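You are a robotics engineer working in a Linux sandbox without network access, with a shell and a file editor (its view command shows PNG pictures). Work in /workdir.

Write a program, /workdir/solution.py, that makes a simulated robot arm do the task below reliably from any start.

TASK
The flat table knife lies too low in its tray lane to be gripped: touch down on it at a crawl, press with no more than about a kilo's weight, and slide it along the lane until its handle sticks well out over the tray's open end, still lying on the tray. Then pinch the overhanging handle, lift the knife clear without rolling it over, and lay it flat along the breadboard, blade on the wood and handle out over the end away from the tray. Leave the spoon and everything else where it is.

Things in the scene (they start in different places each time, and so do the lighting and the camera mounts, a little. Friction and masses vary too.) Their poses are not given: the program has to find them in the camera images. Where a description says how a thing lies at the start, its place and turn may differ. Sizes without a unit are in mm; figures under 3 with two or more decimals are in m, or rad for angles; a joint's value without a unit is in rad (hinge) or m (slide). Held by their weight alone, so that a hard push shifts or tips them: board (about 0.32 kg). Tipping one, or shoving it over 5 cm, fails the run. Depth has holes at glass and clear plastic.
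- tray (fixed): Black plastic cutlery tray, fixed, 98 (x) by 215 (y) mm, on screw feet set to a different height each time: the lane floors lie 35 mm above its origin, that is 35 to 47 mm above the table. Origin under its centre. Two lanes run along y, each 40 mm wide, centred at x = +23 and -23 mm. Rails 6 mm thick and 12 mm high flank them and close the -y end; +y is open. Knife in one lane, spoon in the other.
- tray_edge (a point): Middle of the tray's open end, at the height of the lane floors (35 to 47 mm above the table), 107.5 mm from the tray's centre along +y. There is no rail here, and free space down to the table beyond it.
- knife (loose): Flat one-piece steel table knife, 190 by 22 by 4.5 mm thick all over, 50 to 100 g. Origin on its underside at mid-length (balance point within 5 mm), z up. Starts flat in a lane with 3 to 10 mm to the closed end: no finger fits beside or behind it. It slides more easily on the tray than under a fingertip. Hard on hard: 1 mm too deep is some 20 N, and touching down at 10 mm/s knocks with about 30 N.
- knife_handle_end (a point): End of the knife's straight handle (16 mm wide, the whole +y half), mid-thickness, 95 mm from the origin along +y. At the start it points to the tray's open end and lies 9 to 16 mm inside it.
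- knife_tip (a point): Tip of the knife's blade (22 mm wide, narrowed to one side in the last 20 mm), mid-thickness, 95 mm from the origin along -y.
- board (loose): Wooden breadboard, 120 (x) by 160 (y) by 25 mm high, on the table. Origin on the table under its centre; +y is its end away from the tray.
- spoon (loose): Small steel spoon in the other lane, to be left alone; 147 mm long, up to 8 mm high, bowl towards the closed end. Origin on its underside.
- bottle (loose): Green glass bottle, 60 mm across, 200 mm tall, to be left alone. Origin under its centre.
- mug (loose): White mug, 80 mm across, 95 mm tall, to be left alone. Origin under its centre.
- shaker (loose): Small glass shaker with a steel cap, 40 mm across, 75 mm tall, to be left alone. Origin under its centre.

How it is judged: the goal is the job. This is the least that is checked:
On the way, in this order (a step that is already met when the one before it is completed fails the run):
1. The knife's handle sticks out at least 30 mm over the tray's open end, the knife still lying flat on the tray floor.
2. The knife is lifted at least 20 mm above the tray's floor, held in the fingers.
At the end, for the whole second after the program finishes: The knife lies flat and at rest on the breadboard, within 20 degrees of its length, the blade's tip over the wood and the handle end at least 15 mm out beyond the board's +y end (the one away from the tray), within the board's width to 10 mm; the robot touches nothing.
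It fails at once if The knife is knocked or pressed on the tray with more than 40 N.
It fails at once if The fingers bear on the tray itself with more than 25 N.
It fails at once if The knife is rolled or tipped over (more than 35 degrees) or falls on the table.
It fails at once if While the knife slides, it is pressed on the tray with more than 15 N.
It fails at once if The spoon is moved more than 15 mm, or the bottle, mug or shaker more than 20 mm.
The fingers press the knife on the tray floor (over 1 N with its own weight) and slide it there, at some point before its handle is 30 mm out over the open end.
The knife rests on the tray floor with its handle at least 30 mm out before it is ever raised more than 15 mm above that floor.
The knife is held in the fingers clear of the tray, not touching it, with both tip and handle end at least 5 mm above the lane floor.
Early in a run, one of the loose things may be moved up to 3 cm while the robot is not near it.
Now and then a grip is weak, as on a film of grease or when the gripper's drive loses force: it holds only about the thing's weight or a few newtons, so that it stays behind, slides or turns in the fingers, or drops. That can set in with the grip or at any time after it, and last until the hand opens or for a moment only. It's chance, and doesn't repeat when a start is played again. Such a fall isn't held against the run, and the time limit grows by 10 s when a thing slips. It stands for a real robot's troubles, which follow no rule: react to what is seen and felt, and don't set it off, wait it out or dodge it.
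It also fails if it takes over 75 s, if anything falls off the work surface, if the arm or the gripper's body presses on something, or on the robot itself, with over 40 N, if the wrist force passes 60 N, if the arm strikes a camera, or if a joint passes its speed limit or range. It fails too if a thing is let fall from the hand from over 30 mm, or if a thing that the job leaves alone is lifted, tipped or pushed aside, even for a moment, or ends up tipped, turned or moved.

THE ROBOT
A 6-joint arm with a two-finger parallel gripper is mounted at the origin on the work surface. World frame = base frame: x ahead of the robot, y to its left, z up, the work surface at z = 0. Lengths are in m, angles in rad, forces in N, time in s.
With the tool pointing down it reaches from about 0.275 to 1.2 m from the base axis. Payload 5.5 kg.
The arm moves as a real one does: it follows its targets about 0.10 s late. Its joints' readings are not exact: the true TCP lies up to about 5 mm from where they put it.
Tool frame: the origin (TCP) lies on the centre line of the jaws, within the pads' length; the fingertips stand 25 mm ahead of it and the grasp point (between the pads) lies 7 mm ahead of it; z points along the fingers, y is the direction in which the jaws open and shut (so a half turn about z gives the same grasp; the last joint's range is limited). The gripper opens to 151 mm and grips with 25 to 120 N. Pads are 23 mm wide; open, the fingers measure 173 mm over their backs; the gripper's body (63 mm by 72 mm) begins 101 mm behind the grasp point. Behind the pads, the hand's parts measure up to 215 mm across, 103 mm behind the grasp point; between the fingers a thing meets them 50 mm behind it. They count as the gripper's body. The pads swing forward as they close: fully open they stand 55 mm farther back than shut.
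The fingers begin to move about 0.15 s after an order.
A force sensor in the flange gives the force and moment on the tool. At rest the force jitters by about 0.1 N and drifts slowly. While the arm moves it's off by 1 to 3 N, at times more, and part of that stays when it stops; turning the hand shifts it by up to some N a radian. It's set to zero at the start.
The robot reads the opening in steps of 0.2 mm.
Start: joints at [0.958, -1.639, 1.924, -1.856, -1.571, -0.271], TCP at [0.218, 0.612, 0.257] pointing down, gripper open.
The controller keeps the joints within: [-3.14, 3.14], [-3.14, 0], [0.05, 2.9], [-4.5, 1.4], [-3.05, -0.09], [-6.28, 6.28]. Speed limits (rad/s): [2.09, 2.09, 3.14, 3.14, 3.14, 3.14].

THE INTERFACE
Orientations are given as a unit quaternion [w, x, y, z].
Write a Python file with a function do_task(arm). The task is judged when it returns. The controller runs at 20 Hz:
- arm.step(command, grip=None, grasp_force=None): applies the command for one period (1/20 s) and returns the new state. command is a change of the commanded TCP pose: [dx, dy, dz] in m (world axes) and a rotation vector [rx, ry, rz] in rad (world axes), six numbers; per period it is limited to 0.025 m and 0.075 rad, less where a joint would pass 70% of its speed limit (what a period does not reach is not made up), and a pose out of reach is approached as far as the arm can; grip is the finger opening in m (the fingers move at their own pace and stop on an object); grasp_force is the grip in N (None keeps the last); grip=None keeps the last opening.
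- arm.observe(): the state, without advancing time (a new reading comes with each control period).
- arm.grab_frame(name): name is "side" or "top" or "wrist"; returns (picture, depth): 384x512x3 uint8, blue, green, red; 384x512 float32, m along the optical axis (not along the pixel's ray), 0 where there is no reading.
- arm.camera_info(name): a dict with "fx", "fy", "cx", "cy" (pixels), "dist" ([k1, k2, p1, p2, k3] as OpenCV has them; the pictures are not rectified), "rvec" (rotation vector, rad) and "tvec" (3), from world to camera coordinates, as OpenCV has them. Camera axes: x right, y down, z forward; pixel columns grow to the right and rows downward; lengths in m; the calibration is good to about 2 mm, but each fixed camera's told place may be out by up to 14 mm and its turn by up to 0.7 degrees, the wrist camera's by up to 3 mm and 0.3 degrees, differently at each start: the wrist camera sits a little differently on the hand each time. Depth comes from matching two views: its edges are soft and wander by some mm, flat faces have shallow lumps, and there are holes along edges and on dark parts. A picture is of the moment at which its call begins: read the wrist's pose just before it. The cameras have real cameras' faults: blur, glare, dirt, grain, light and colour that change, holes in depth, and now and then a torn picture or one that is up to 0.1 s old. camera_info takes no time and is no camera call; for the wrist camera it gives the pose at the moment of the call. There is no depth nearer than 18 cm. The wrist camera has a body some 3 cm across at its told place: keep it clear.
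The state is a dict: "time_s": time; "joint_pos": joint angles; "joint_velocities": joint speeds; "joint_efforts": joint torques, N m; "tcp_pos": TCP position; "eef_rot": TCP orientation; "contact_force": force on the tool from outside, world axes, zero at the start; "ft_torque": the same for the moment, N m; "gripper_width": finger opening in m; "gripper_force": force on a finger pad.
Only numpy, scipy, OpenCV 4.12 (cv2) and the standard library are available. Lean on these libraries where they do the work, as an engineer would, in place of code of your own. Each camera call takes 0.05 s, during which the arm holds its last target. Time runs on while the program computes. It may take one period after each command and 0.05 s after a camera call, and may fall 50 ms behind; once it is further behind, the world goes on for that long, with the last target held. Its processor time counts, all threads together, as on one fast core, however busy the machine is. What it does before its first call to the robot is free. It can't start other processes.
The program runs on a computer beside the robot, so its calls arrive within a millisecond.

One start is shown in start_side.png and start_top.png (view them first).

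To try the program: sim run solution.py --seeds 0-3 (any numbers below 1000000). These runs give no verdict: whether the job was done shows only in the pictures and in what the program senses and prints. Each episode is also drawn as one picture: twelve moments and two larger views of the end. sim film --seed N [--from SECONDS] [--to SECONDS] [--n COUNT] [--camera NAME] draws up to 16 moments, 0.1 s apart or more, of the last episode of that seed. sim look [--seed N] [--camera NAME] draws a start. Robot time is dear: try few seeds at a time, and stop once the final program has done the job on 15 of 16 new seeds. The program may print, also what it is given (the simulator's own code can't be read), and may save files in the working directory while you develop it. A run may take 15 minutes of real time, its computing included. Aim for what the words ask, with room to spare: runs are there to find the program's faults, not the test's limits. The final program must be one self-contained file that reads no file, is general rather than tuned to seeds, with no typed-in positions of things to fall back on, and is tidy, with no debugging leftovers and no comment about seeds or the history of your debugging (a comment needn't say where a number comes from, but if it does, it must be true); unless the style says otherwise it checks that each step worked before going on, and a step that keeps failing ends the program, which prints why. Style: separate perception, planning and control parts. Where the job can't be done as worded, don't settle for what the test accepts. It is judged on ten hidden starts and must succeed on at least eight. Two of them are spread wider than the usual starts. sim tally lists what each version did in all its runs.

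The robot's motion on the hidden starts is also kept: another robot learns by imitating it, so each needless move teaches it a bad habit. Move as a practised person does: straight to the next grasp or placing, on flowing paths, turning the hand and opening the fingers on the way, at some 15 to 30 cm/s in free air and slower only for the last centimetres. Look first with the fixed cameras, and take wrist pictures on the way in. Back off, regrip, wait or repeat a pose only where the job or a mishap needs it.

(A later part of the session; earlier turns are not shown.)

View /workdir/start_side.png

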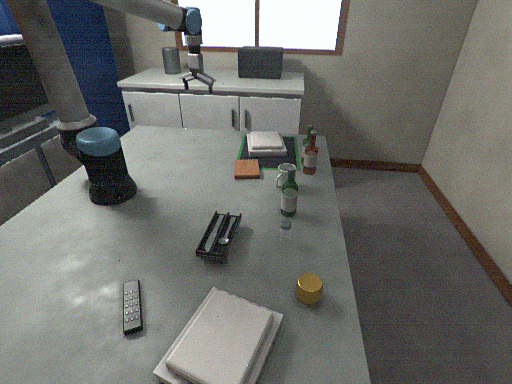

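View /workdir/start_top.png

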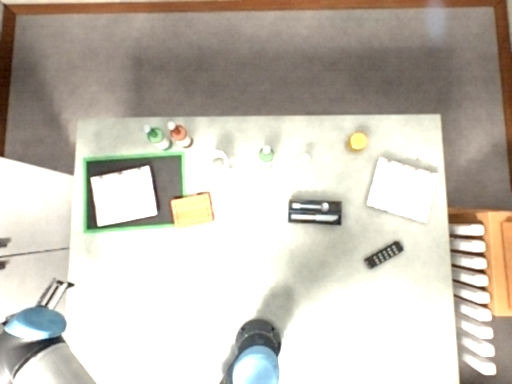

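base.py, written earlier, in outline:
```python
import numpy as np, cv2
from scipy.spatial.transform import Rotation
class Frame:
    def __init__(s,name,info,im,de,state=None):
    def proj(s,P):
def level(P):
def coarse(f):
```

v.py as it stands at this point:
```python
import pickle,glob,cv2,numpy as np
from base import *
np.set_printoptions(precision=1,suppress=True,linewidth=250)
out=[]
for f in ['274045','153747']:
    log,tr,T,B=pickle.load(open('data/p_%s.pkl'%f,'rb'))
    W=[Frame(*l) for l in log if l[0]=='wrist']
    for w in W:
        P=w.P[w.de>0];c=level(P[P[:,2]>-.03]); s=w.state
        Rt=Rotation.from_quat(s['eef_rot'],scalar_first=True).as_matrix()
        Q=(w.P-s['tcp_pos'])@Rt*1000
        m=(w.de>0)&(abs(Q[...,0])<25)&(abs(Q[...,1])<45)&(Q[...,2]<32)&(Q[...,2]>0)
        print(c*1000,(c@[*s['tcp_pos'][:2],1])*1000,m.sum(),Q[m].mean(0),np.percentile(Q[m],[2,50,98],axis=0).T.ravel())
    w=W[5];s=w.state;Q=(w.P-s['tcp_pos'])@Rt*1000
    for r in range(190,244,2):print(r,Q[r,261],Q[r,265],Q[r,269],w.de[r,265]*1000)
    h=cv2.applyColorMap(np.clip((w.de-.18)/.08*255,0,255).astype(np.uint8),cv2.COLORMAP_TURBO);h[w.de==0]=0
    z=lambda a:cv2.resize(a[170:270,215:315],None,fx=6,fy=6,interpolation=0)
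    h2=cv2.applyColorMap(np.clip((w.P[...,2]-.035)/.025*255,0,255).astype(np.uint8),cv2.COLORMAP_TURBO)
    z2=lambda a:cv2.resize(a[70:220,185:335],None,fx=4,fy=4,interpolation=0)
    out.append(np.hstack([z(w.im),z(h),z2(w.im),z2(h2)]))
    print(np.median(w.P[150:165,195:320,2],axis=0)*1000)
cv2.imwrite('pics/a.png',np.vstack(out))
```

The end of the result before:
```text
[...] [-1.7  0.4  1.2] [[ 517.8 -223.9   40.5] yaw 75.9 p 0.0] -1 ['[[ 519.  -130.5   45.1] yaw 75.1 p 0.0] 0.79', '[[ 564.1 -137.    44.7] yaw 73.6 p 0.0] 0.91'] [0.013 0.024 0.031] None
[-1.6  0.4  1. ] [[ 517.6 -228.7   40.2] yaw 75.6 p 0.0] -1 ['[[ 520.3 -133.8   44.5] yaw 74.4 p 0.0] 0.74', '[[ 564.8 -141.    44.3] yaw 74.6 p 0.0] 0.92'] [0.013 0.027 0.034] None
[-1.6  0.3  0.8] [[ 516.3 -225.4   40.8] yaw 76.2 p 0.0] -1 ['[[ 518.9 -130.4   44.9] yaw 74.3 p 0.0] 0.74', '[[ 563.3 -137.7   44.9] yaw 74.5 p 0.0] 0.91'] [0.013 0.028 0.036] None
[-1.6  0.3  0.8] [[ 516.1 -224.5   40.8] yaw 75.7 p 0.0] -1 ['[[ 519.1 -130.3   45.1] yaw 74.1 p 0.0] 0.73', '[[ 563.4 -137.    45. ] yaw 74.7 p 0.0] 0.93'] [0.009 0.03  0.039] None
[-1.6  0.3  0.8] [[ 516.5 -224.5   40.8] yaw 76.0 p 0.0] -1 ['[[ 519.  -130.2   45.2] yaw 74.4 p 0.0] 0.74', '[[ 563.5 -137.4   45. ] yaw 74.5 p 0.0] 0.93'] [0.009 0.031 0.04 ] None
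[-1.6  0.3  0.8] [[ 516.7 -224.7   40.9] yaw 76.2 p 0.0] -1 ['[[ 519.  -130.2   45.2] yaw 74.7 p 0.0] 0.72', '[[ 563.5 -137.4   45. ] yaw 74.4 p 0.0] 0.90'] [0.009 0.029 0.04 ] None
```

```bash
cd /workdir; cat > ev.py <<'E'
import pickle,sys,numpy as np
np.set_printoptions(precision=2,suppress=True,linewidth=200)
fr,tr,ev=pickle.load(open('data/r_%s.pkl'%sys.argv[1],'rb'))
if len(sys.argv)==2:
    for e in ev: print('%.2f-%.2f %s: %s   @%s'%e)
else:
    for c,s in tr:
        if float(sys.argv[2])<=s['time_s']<=float(sys.argv[3]): print('%.2f'%s['time_s'],c[:3]*1000,s['tcp_pos']*1000-[0,0,25],s['contact_force'],s['ft_torque'],'%.1f %.1f'%(s['gripper_width']*1000,s['gripper_force']))
E
cat solution.py devtail.py > dev.py; sim run dev.py --seeds 1; python3 ev.py 274045
```

```text
seed 1: ran (24.61 s, 0.11 s of it while the program computed)
  peaks (forces smoothed over 0.04 s; joint_speed as a share of its limit): {'wrist_N': 6.68, 'joint_speed': 0.31}
  printed:
    The knife is not in its place yet: taking it again.
    Stopped: the fingertips did not feel the knife.
    log 274045
seed 1 drawn, picture: /workdir/pics/film_7_1.png
1 run
0.05-0.16 survey: [[ 534.2 -151.3   41. ] yaw 105.9 p 0.0] [[542.5  78.8  25. ] yaw 77.5 p 0.0]   @[[217.9 612.4 232. ] yaw 70.4 p 0.0]
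3.01-3.01 finger_offset: [-0.6  3.6  1.9]   @[[467.1  11.8 158.8] yaw 98.4 p 0.0]
3.01-3.01 find_tray: None   @[[467.1  11.8 158.8] yaw 98.4 p 0.0]
3.26-3.26 finger_offset: [-0.5  3.6  1.9]   @[[493.  -50.6 143.9] yaw 101.3 p 0.0]
3.26-3.26 find_tray: [[ 537.3 -164.    32.9] yaw 105.5 p 0.0]   @[[493.  -50.6 143.9] yaw 101.3 p 0.0]
3.26-3.26 knife_lane: None   @[[493.  -50.6 143.9] yaw 101.3 p 0.0]
3.51-3.51 finger_offset: [-0.4  3.4  1.5]   @[[ 515.7 -105.9  125.2] yaw 103.8 p 0.0]
3.51-3.51 find_tray: [[ 538.3 -165.4   32.9] yaw 106.5 p 0.0]   @[[ 515.7 -105.9  125.2] yaw 103.8 p 0.0]
3.51-3.51 knife_lane: -1   @[[ 515.7 -105.9  125.2] yaw 103.8 p 0.0]
3.51-3.51 find_handle: [[536.3 -70.9  36.8] yaw 102.9 p 0.0] 0.87   @[[ 515.7 -105.9  125.2] yaw 103.8 p 0.0]
3.76-3.76 finger_offset: [-0.5  3.4  2. ]   @[[ 540.3 -149.4   94.8] yaw 105.7 p 0.0]
3.76-3.76 find_tray: [[ 537.2 -166.7   33. ] yaw 105.2 p 0.0]   @[[ 540.3 -149.4   94.8] yaw 105.7 p 0.0]
3.76-3.76 knife_lane: -1   @[[ 540.3 -149.4   94.8] yaw 105.7 p 0.0]
3.76-3.76 find_handle: [[535.2 -71.4  37. ] yaw 104.9 p 0.0] 0.91   @[[ 540.3 -149.4   94.8] yaw 105.7 p 0.0]
0.16-4.21 move: True   @[[ 560.1 -167.8   53.1] yaw 105.3 p -0.0]
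4.41-4.41 finger_offset: [-0.3  3.6  1.3]   @[[ 560.9 -168.1   52. ] yaw 105.2 p -0.0]
4.41-4.41 find_tray: [[ 538.2 -166.5   33.4] yaw 106.1 p 0.0]   @[[ 560.9 -168.1   52. ] yaw 105.2 p -0.0]
4.41-4.41 knife_lane: -1   @[[ 560.9 -168.1   52. ] yaw 105.2 p -0.0]
4.41-4.41 find_handle: [[535.4 -71.7  37.3] yaw 105.3 p 0.0] 0.92   @[[ 560.9 -168.1   52. ] yaw 105.2 p -0.0]
4.41-5.01 move: True   @[[ 561.6 -168.1   41.1] yaw 106.1 p -0.0]
5.01-5.66 touch_down: 0.72   @[[ 561.7 -168.1   39.2] yaw 106.1 p 0.0]
5.66-8.91 slide: True   @[[539.8 -90.3  39.1] yaw 106.1 p 0.1]
8.96-8.96 find_tray: [[ 536.  -163.9   33.4] yaw 104.9 p 0.0]   @[[539.7 -90.2  39.1] yaw 106.1 p 0.1]
8.96-8.96 find_handle: [[513.5   6.8  37.3] yaw 105.4 p 0.0] 0.93   @[[539.7 -90.2  39.1] yaw 106.1 p 0.1]
8.96-10.31 move: True   @[[524.5 -33.8  29. ] yaw 105.4 p -0.0]
10.31-10.71 set_jaws: None   @[[525.1 -34.   28.6] yaw 105.4 p 0.0]
10.71-11.06 set_jaws: None   @[[524.7 -33.9  28.3] yaw 105.4 p 0.0]
11.06-11.81 move: True   @[[525.  -34.   91.8] yaw 105.4 p 0.0]
12.01-12.01 find_board: [[570.2  49.1  20.8] yaw 78.1 p 0.0]   @[[524.7 -33.9  93.5] yaw 105.4 p 0.0]
12.01-12.01 find_handle: None 0.00   @[[524.7 -33.9  93.5] yaw 105.4 p 0.0]
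12.01-12.01 find_tray: [[ 522.2 -112.9   33.7] yaw 109.0 p 0.0]   @[[524.7 -33.9  93.5] yaw 105.4 p 0.0]
12.01-12.01 find_handle: [[512.    6.9  37.3] yaw 105.9 p 0.0] 0.82   @[[524.7 -33.9  93.5] yaw 105.4 p 0.0]
12.01-12.41 set_jaws: None   @[[524.7 -33.9  93.5] yaw 105.4 p 0.0]
12.41-13.91 move: True   @[[539.4 -89.2  40.8] yaw 109.0 p -0.0]
13.91-14.61 touch_down: 0.48   @[[539.6 -89.3  39.2] yaw 109.0 p 0.0]
14.61-17.01 slide: True   @[[521.  -35.5  38.1] yaw 109.0 p -0.0]
17.06-17.06 find_tray: None   @[[520.9 -35.5  38. ] yaw 109.0 p -0.0]
17.06-17.06 find_handle: [[518.5 -25.   40.6] yaw 108.6 p 0.0] 0.77   @[[520.9 -35.5  38. ] yaw 109.0 p -0.0]
17.06-18.81 move: True   @[[ 550.4 -119.7   44. ] yaw 109.0 p -0.0]
18.81-23.31 touch_down: None   @[[ 550.4 -119.8   34.8] yaw 109.0 p 0.0]
```

```bash
cd /workdir; python3 ev.py 274045 4.8 11.2; cat > show.py <<'E'
import pickle,sys,cv2,numpy as np
import base
fr,tr,ev=pickle.load(open('data/r_%s.pkl'%sys.argv[1],'rb'))
o=[]
for l in fr:
    if float(sys.argv[2])<=l[4]['time_s']<=float(sys.argv[3]):
        w=base.Frame(*l);h=cv2.applyColorMap(np.clip((w.P[...,2]+.01)/.11*255,0,255).astype(np.uint8),cv2.COLORMAP_TURBO);h[w.de==0]=0
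        im=w.im.copy();cv2.putText(im,'%.2f'%l[4]['time_s'],(110,20),0,.6,(0,0,255),2)
        o.append(np.vstack([im[:310,100:420],h[:310,100:420]]))
o=[o[i] for i in np.unique(np.linspace(0,len(o)-1,12).astype(int))]
if len(o)>6:o+= [o[0]*0]*(12-len(o));o=np.vstack([np.hstack(o[:6]),np.hstack(o[6:])])
else:o=np.hstack(o)
cv2.imwrite('pics/a.png',o)
E
python3 show.py 274045 4 20
```

View /workdir/pics/a.png

```text
4.81 [ 0.03 -0.   -1.68] [ 561.69 -168.16   46.72] [1.57 2.37 0.81] [ 0.04  0.01 -0.02] -0.0 0.0
4.86 [ 0.01 -0.   -1.31] [ 561.69 -168.14   44.9 ] [1.79 2.52 0.62] [ 0.04  0.01 -0.02] 0.0 0.0
4.91 [ 0.   -0.   -0.94] [ 561.67 -168.11   43.29] [1.28 2.06 0.14] [ 0.04  0.01 -0.02] -0.0 0.0
4.96 [ 0.   -0.   -0.56] [ 561.66 -168.09   42.02] [0.93 1.55 0.03] [ 0.03  0.01 -0.02] 0.0 0.0
5.01 [ 0.   -0.   -0.19] [ 561.65 -168.08   41.13] [1.17 2.12 0.34] [ 0.05  0.02 -0.02] 0.0 0.0
5.06 [ 0.   0.  -0.1] [ 561.65 -168.08   40.59] [1.27 2.29 0.53] [ 0.03  0.01 -0.03] -0.0 0.0
5.11 [ 0.   0.  -0.1] [ 561.66 -168.09   40.32] [1.65 2.18 0.62] [ 0.04  0.01 -0.03] 0.0 0.0
5.16 [ 0.   0.  -0.1] [ 561.69 -168.1    40.18] [1.6  2.09 0.64] [ 0.04  0.01 -0.03] -0.0 0.0
5.21 [ 0.   0.  -0.1] [ 561.71 -168.11   40.07] [1.68 2.29 0.76] [ 0.04  0.01 -0.02] 0.0 0.0
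5.26 [ 0.   0.  -0.1] [ 561.71 -168.12   39.97] [1.46 2.6  0.63] [ 0.04  0.01 -0.02] -0.0 0.0
5.31 [ 0.   0.  -0.1] [ 561.72 -168.12   39.87] [1.4  2.49 0.77] [ 0.04  0.02 -0.03] -0.0 0.0
5.36 [ 0.   0.  -0.1] [ 561.72 -168.12   39.77] [1.52 2.41 0.74] [ 0.05  0.01 -0.03] 0.0 0.0
5.41 [ 0.   0.  -0.1] [ 561.73 -168.13   39.68] [1.46 2.16 0.61] [ 0.04  0.01 -0.03] 0.0 0.0
5.46 [ 0.   0.  -0.1] [ 561.72 -168.13   39.58] [1.54 2.29 0.71] [ 0.04  0.02 -0.02] 0.0 0.0
5.51 [ 0.   0.  -0.1] [ 561.72 -168.13   39.48] [1.56 2.29 0.82] [ 0.04  0.01 -0.02] 0.0 0.0
5.56 [ 0.   0.  -0.1] [ 561.72 -168.12   39.37] [1.85 2.25 0.82] [ 0.05  0.01 -0.02] -0.0 0.0
5.61 [ 0.   0.  -0.1] [ 561.72 -168.13   39.28] [1.38 2.39 0.78] [ 0.04  0.02 -0.03] -0.0 0.0
5.66 [ 0.   0.  -0.1] [ 561.72 -168.13   39.18] [0.84 2.52 2.26] [ 0.11  0.17 -0.03] 0.0 0.8
5.71 [ 0.    0.   -0.03] [ 561.78 -168.16   39.15] [0.69 2.65 3.38] [ 0.2   0.27 -0.02] 0.0 1.4
5.76 [ 0.    0.   -0.02] [ 561.84 -168.2    39.15] [0.53 2.87 4.08] [ 0.24  0.31 -0.02] 0.0 1.7
5.81 [-0.03  0.1  -0.02] [ 561.86 -168.21   39.14] [0.41 2.64 4.45] [ 0.23  0.34 -0.02] 0.0 1.9
5.86 [-0.08  0.29 -0.01] [ 561.87 -168.19   39.14] [0.7  2.02 4.19] [-0.    0.32 -0.02] 0.0 1.8
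5.91 [-0.14  0.48 -0.02] [ 561.85 -168.09   39.15] [1.23 1.69 2.93] [-0.23 -0.01 -0.02] 0.0 1.2
5.96 [-0.19  0.67 -0.03] [ 561.79 -167.78   39.14] [1.27 1.45 2.97] [-0.24 -0.04 -0.02] 0.0 1.3
6.01 [-0.25  0.87 -0.03] [ 561.66 -167.29   39.14] [1.29 1.34 3.39] [-0.26 -0.05 -0.02] 0.0 1.4
6.06 [-0.3   1.06 -0.02] [ 561.49 -166.61   39.14] [1.87 0.84 3.75] [-0.28 -0.06 -0.03] 0.0 1.5
6.11 [-0.36  1.25 -0.02] [ 561.25 -165.74   39.13] [1.61 1.62 3.49] [-0.3  -0.07 -0.02] 0.0 1.6
6.16 [-0.41  1.42 -0.02] [ 560.96 -164.68   39.12] [2.09 1.2  3.24] [-0.31 -0.07 -0.02] 0.0 1.7
6.21 [-0.42  1.44 -0.02] [ 560.62 -163.44   39.12] [1.47 1.23 4.08] [-0.31 -0.07 -0.02] 0.0 1.8
6.26 [-0.42  1.44 -0.02] [ 560.24 -162.09   39.12] [1.68 1.49 4.3 ] [-0.33 -0.07 -0.02] 0.0 1.9
6.31 [-0.42  1.44 -0.01] [ 559.85 -160.68   39.11] [1.78 0.92 3.83] [-0.34 -0.08 -0.03] 0.0 2.0
6.36 [-0.42  1.44 -0.02] [ 559.44 -159.25   39.11] [1.61 1.2  3.87] [-0.34 -0.07 -0.03] 0.0 2.1
6.41 [-0.42  1.44 -0.02] [ 559.04 -157.82   39.1 ] [1.85 1.17 4.86] [-0.35 -0.09 -0.03] 0.0 2.1
6.46 [-0.42  1.44 -0.01] [ 558.65 -156.39   39.1 ] [1.83 0.86 4.18] [-0.36 -0.08 -0.03] 0.0 2.2
6.51 [-0.42  1.44 -0.02] [ 558.24 -154.96   39.1 ] [2.43 0.41 4.53] [-0.37 -0.09 -0.03] 0.0 2.3
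6.56 [-0.42  1.44 -0.01] [ 557.84 -153.53   39.1 ] [2.13 1.2  4.8 ] [-0.38 -0.09 -0.03] 0.0 2.3
6.61 [-0.42  1.44 -0.01] [ 557.44 -152.09   39.1 ] [1.91 0.86 4.29] [-0.39 -0.09 -0.03] 0.0 2.4
6.66 [-0.42  1.44 -0.01] [ 557.03 -150.66   39.1 ] [1.75 0.47 4.8 ] [-0.4  -0.1  -0.03] 0.0 2.4
6.71 [-0.42  1.44 -0.01] [ 556.63 -149.22   39.1 ] [ 1.06 -0.17  5.9 ] [-0.41 -0.1  -0.02] 0.0 2.5
6.76 [-0.42  1.44  0.  ] [ 556.22 -147.79   39.1 ] [2.04 0.51 5.51] [-0.41 -0.1  -0.02] 0.0 2.5
6.81 [-0.42  1.44 -0.  ] [ 555.81 -146.35   39.09] [2.08 1.12 4.4 ] [-0.41 -0.11 -0.03] 0.0 2.5
6.86 [-0.42  1.44 -0.01] [ 555.4  -144.91   39.1 ] [2.2  1.55 4.94] [-0.42 -0.1  -0.03] 0.0 2.5
6.91 [-0.42  1.44 -0.01] [ 554.99 -143.47   39.09] [1.57 0.6  4.86] [-0.43 -0.11 -0.03] 0.0 2.6
6.96 [-0.42  1.44 -0.01] [ 554.58 -142.03   39.09] [1.38 1.22 5.6 ] [-0.43 -0.11 -0.04] 0.0 2.6
7.01 [-0.42  1.44 -0.  ] [ 554.17 -140.6    39.09] [1.87 0.4  5.38] [-0.43 -0.11 -0.03] 0.0 2.7
7.06 [-0.42  1.44 -0.  ] [ 553.76 -139.16   39.09] [2.2  0.36 5.03] [-0.44 -0.11 -0.03] 0.0 2.7
7.11 [-0.42  1.44 -0.01] [ 553.35 -137.73   39.09] [1.63 1.35 5.78] [-0.44 -0.11 -0.03] 0.0 2.7
7.16 [-0.42  1.44  0.  ] [ 552.95 -136.28   39.09] [1.51 1.35 5.27] [-0.45 -0.11 -0.03] 0.0 2.7
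7.21 [-0.42  1.44 -0.  ] [ 552.53 -134.85   39.09] [1.53 0.32 5.13] [-0.45 -0.11 -0.03] 0.0 2.7
7.26 [-0.42  1.44 -0.01] [ 552.12 -133.41   39.09] [1.75 0.17 5.35] [-0.45 -0.12 -0.03] 0.0 2.8
7.31 [-0.42  1.44 -0.  ] [ 551.71 -131.97   39.09] [1.5  0.21 5.91] [-0.45 -0.11 -0.03] 0.0 2.8
7.36 [-0.42  1.44  0.  ] [ 551.31 -130.53   39.09] [1.02 0.3  6.18] [-0.46 -0.11 -0.03] 0.0 2.8
7.41 [-0.42  1.44  0.  ] [ 550.88 -129.08   39.09] [ 1.71 -0.07  5.95] [-0.45 -0.12 -0.03] 0.0 2.8
7.46 [-0.42  1.44  0.  ] [ 550.48 -127.64   39.09] [2.03 0.42 6.26] [-0.45 -0.11 -0.03] 0.0 2.8
7.51 [-0.42  1.44  0.01] [ 550.06 -126.2    39.09] [1.63 0.06 6.07] [-0.45 -0.12 -0.03] 0.0 2.8
7.56 [-0.42  1.44  0.  ] [ 549.64 -124.75   39.09] [1.64 0.28 5.43] [-0.45 -0.11 -0.03] 0.0 2.8
7.61 [-0.42  1.44 -0.  ] [ 549.22 -123.3    39.09] [1.79 0.68 5.11] [-0.45 -0.11 -0.03] 0.0 2.7
7.66 [-0.42  1.44 -0.01] [ 548.81 -121.87   39.09] [ 1.49 -0.09  5.98] [-0.45 -0.12 -0.03] 0.0 2.8
7.71 [-0.42  1.44  0.  ] [ 548.39 -120.43   39.09] [2.3  0.53 5.79] [-0.44 -0.11 -0.03] 0.0 2.8
7.76 [-0.42  1.44  0.  ] [ 547.98 -118.99   39.09] [ 2.24 -0.39  6.57] [-0.45 -0.11 -0.03] 0.0 2.8
7.81 [-0.42  1.44  0.01] [ 547.57 -117.54   39.09] [1.85 0.88 6.26] [-0.45 -0.12 -0.04] 0.0 2.8
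7.86 [-0.42  1.44  0.01] [ 547.15 -116.09   39.09] [1.74 0.66 5.31] [-0.44 -0.11 -0.02] 0.0 2.7
7.91 [-0.42  1.44 -0.  ] [ 546.73 -114.65   39.09] [1.88 0.3  5.82] [-0.45 -0.11 -0.03] 0.0 2.7
7.96 [-0.42  1.44  0.  ] [ 546.32 -113.21   39.1 ] [2.49 0.72 5.82] [-0.45 -0.11 -0.03] 0.0 2.7
8.01 [-0.42  1.44  0.  ] [ 545.9  -111.77   39.09] [1.76 0.84 6.06] [-0.45 -0.12 -0.03] 0.0 2.7
8.06 [-0.42  1.44  0.  ] [ 545.49 -110.32   39.1 ] [1.3  1.58 5.79] [-0.44 -0.11 -0.03] 0.0 2.7
8.11 [-0.42  1.44  0.  ] [ 545.07 -108.88   39.09] [1.99 0.76 5.78] [-0.44 -0.11 -0.03] 0.0 2.7
8.16 [-0.42  1.44  0.  ] [ 544.65 -107.44   39.09] [2.67 0.69 5.42] [-0.44 -0.12 -0.03] 0.0 2.7
8.21 [-0.42  1.44 -0.  ] [ 544.24 -106.     39.1 ] [1.96 1.25 4.89] [-0.44 -0.12 -0.03] 0.0 2.7
8.26 [-0.42  1.44 -0.01] [ 543.83 -104.56   39.1 ] [1.56 0.46 5.49] [-0.45 -0.11 -0.03] 0.0 2.7
8.31 [-0.42  1.44 -0.  ] [ 543.41 -103.11   39.09] [1.42 0.89 6.  ] [-0.46 -0.11 -0.03] 0.0 2.8
8.36 [-0.42  1.44  0.  ] [ 543.   -101.67   39.09] [1.66 0.24 5.54] [-0.46 -0.12 -0.03] 0.0 2.8
8.41 [-0.42  1.44 -0.  ] [ 542.59 -100.24   39.09] [2.32 0.56 5.94] [-0.46 -0.12 -0.03] 0.0 2.8
8.46 [-0.42  1.44  0.  ] [542.18 -98.79  39.1 ] [1.96 0.64 5.38] [-0.46 -0.11 -0.03] 0.0 2.8
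8.51 [-0.4  1.4 -0. ] [541.77 -97.35  39.1 ] [2.03 0.46 5.72] [-0.45 -0.12 -0.03] 0.0 2.8
8.56 [-0.35  1.22 -0.  ] [541.35 -95.94  39.09] [1.69 0.76 5.58] [-0.45 -0.11 -0.03] 0.0 2.8
8.61 [-0.3   1.03 -0.  ] [540.98 -94.61  39.09] [1.84 1.27 5.41] [-0.44 -0.11 -0.02] 0.0 2.8
8.66 [-0.24  0.84 -0.  ] [540.63 -93.43  39.09] [1.43 0.77 5.43] [-0.44 -0.11 -0.03] 0.0 2.8
8.71 [-0.19  0.65 -0.  ] [540.35 -92.43  39.1 ] [1.86 0.4  5.63] [-0.44 -0.1  -0.03] 0.0 2.9
8.76 [-0.13  0.45 -0.  ] [540.12 -91.61  39.09] [2.24 0.75 5.78] [-0.44 -0.11 -0.03] 0.0 2.9
8.81 [-0.08  0.26  0.  ] [539.93 -90.98  39.09] [2.17 0.84 5.85] [-0.44 -0.11 -0.02] 0.0 2.9
8.86 [-0.02  0.07  0.  ] [539.81 -90.56  39.09] [1.71 0.43 6.01] [-0.44 -0.11 -0.03] 0.0 2.9
8.91 [0. 0. 0.] [539.74 -90.31  39.09] [1.57 0.57 5.64] [-0.44 -0.11 -0.03] 0.0 2.9
9.01 [-0.    0.    0.38] [539.69 -90.16  39.11] [1.87 0.74 4.86] [-0.38 -0.18 -0.03] 0.0 2.4
9.06 [-0.01  0.04  1.12] [539.55 -90.03  39.18] [2.25 1.43 1.07] [-0.06 -0.15 -0.03] -0.0 0.6
9.11 [-0.04  0.16  1.87] [539.21 -89.79  39.53] [ 1.46  1.38 -0.55] [ 0.03  0.04 -0.02] -0.0 0.0
9.16 [-0.12  0.47  2.58] [539.03 -89.61  40.65] [ 1.58  1.69 -0.24] [ 0.    0.02 -0.03] -0.0 0.0
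9.21 [-0.28  1.09  3.16] [538.91 -89.3   42.54] [1.79 1.76 0.07] [-0.03  0.01 -0.02] -0.0 0.0
9.26 [-0.45  1.75  2.99] [538.75 -88.62  45.11] [ 1.88  2.05 -0.31] [-0.06 -0.   -0.02] -0.0 0.0
9.31 [-0.61  2.36  2.55] [538.5  -87.43  47.99] [ 1.92  1.98 -0.5 ] [-0.07 -0.01 -0.02] -0.0 0.0
9.36 [-0.79  3.04  2.16] [538.11 -85.64  50.79] [1.43 0.78 0.01] [-0.07 -0.02 -0.03] 0.0 0.0
9.41 [-1.    3.86  1.75] [537.52 -83.19  53.28] [ 1.48  1.94 -0.75] [-0.09 -0.01 -0.03] 6.4 0.0
9.46 [-1.2   4.62  1.25] [536.73 -80.01  55.41] [ 1.5   1.92 -0.53] [-0.08 -0.01 -0.03] 14.4 0.0
9.51 [-1.24  4.79  0.68] [535.74 -76.1   57.07] [1.33 1.45 0.17] [-0.04 -0.   -0.03] 22.4 0.0
9.56 [-1.25  4.83  0.24] [534.6  -71.67  58.22] [2.15 2.38 0.86] [-0.    0.   -0.03] 30.4 0.0
9.61 [-1.25  4.83 -0.16] [533.38 -66.99  58.88] [1.04 2.08 0.62] [ 0.01  0.01 -0.03] 35.7 0.0
9.66 [-1.24  4.78 -0.73] [532.14 -62.2   59.09] [1.67 1.04 0.46] [ 0.03  0.01 -0.03] 36.0 0.0
9.71 [-1.12  4.32 -1.35] [530.93 -57.43  58.83] [1.8  2.36 1.29] [ 0.06  0.03 -0.02] 36.0 0.0
9.76 [-0.95  3.66 -1.88] [529.73 -52.86  57.99] [1.68 1.98 1.25] [ 0.09  0.03 -0.02] 36.0 0.0
9.81 [-0.8   3.1  -2.41] [528.65 -48.73  56.59] [2.13 1.5  1.76] [ 0.11  0.03 -0.02] 36.0 0.0
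9.86 [-0.67  2.6  -2.95] [527.72 -45.14  54.65] [1.87 1.81 0.88] [ 0.1   0.03 -0.03] 36.0 0.0
9.91 [-0.55  2.14 -3.57] [526.93 -42.08  52.17] [1.23 2.26 0.61] [ 0.11  0.03 -0.02] 36.0 0.0
9.96 [-0.43  1.65 -4.23] [526.27 -39.52  49.12] [1.03 2.19 0.45] [ 0.09  0.03 -0.02] 36.0 0.0
10.01 [-0.25  0.98 -4.06] [525.74 -37.46  45.48] [1.78 2.59 0.89] [ 0.11  0.03 -0.03] 36.0 0.0
10.06 [-0.13  0.49 -3.4 ] [525.28 -35.92  41.49] [2.24 2.9  0.85] [ 0.11  0.04 -0.03] 36.0 0.0
10.11 [-0.06  0.22 -2.68] [524.94 -34.91  37.75] [1.59 2.41 0.75] [ 0.09  0.03 -0.03] 36.0 0.0
10.16 [-0.02  0.08 -1.94] [524.74 -34.33  34.56] [1.25 2.04 0.67] [ 0.07  0.03 -0.02] 36.0 0.0
10.21 [-0.    0.02 -1.19] [524.61 -34.03  31.97] [1.84 1.92 0.56] [ 0.05  0.01 -0.04] 36.0 0.0
10.26 [-0.    0.   -0.44] [524.55 -33.9   30.11] [1.96 1.97 0.39] [ 0.04  0.02 -0.02] 36.0 0.0
10.31 [-0.  0. -0.] [524.53 -33.85  28.98] [ 2.01  1.88 -0.06] [ 0.03  0.01 -0.02] 36.0 0.0
10.36 [0. 0. 0.] [524.54 -33.84  28.46] [1.64 2.12 0.4 ] [ 0.03  0.02 -0.03] 36.0 0.0
10.41 [0. 0. 0.] [524.59 -33.86  28.3 ] [1.58 2.17 0.57] [ 0.03  0.01 -0.03] 36.0 0.0
10.46 [0. 0. 0.] [524.63 -33.87  28.27] [1.52 2.26 0.55] [ 0.04  0.01 -0.03] 36.0 0.0
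10.51 [0. 0. 0.] [524.66 -33.88  28.26] [1.82 2.19 0.59] [ 0.04  0.   -0.03] 29.7 0.0
10.56 [0. 0. 0.] [524.67 -33.89  28.27] [1.65 2.19 0.45] [ 0.04  0.01 -0.03] 21.7 0.0
10.61 [0. 0. 0.] [524.7  -33.9   28.29] [0.91 2.36 3.67] [ 0.06  0.26 -0.06] 14.0 23.0
10.66 [0. 0. 0.] [524.96 -34.    28.54] [0.06 2.96 8.58] [ 0.22  0.51 -0.06] 10.6 62.6
10.71 [0. 0. 0.] [525.05 -34.03  28.63] [0.41 2.94 6.57] [ 0.21  0.45 -0.04] 10.6 62.4
10.76 [0. 0. 0.] [525.05 -34.04  28.64] [0.17 2.83 6.49] [ 0.19  0.41 -0.05] 10.6 62.4
10.81 [0. 0. 0.] [525.04 -34.03  28.64] [0.24 2.76 6.49] [ 0.19  0.4  -0.04] 10.6 62.4
10.86 [0. 0. 0.] [525.05 -34.04  28.64] [0.55 2.88 6.52] [ 0.19  0.4  -0.04] 10.6 62.4
10.91 [0. 0. 0.] [524.92 -34.    28.51] [1.63 2.28 0.41] [ 0.03  0.03 -0.03] 16.9 0.0
10.96 [0. 0. 0.] [524.75 -33.92  28.35] [1.56 2.39 0.54] [ 0.04  0.02 -0.02] 24.9 0.0
11.01 [0. 0. 0.] [524.7  -33.89  28.3 ] [1.38 2.04 0.17] [ 0.03  0.01 -0.02] 32.9 0.0
11.06 [0. 0. 0.] [524.69 -33.89  28.29] [1.53 2.12 0.24] [ 0.03  0.01 -0.02] 35.9 0.0
11.11 [0.   0.   0.63] [524.68 -33.89  28.31] [1.64 2.24 0.13] [ 0.03  0.01 -0.03] 36.0 0.0
11.16 [0.   0.   1.87] [524.59 -33.85  28.6 ] [ 1.71  2.01 -0.82] [ 0.03  0.01 -0.02] 36.0 0.0
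```

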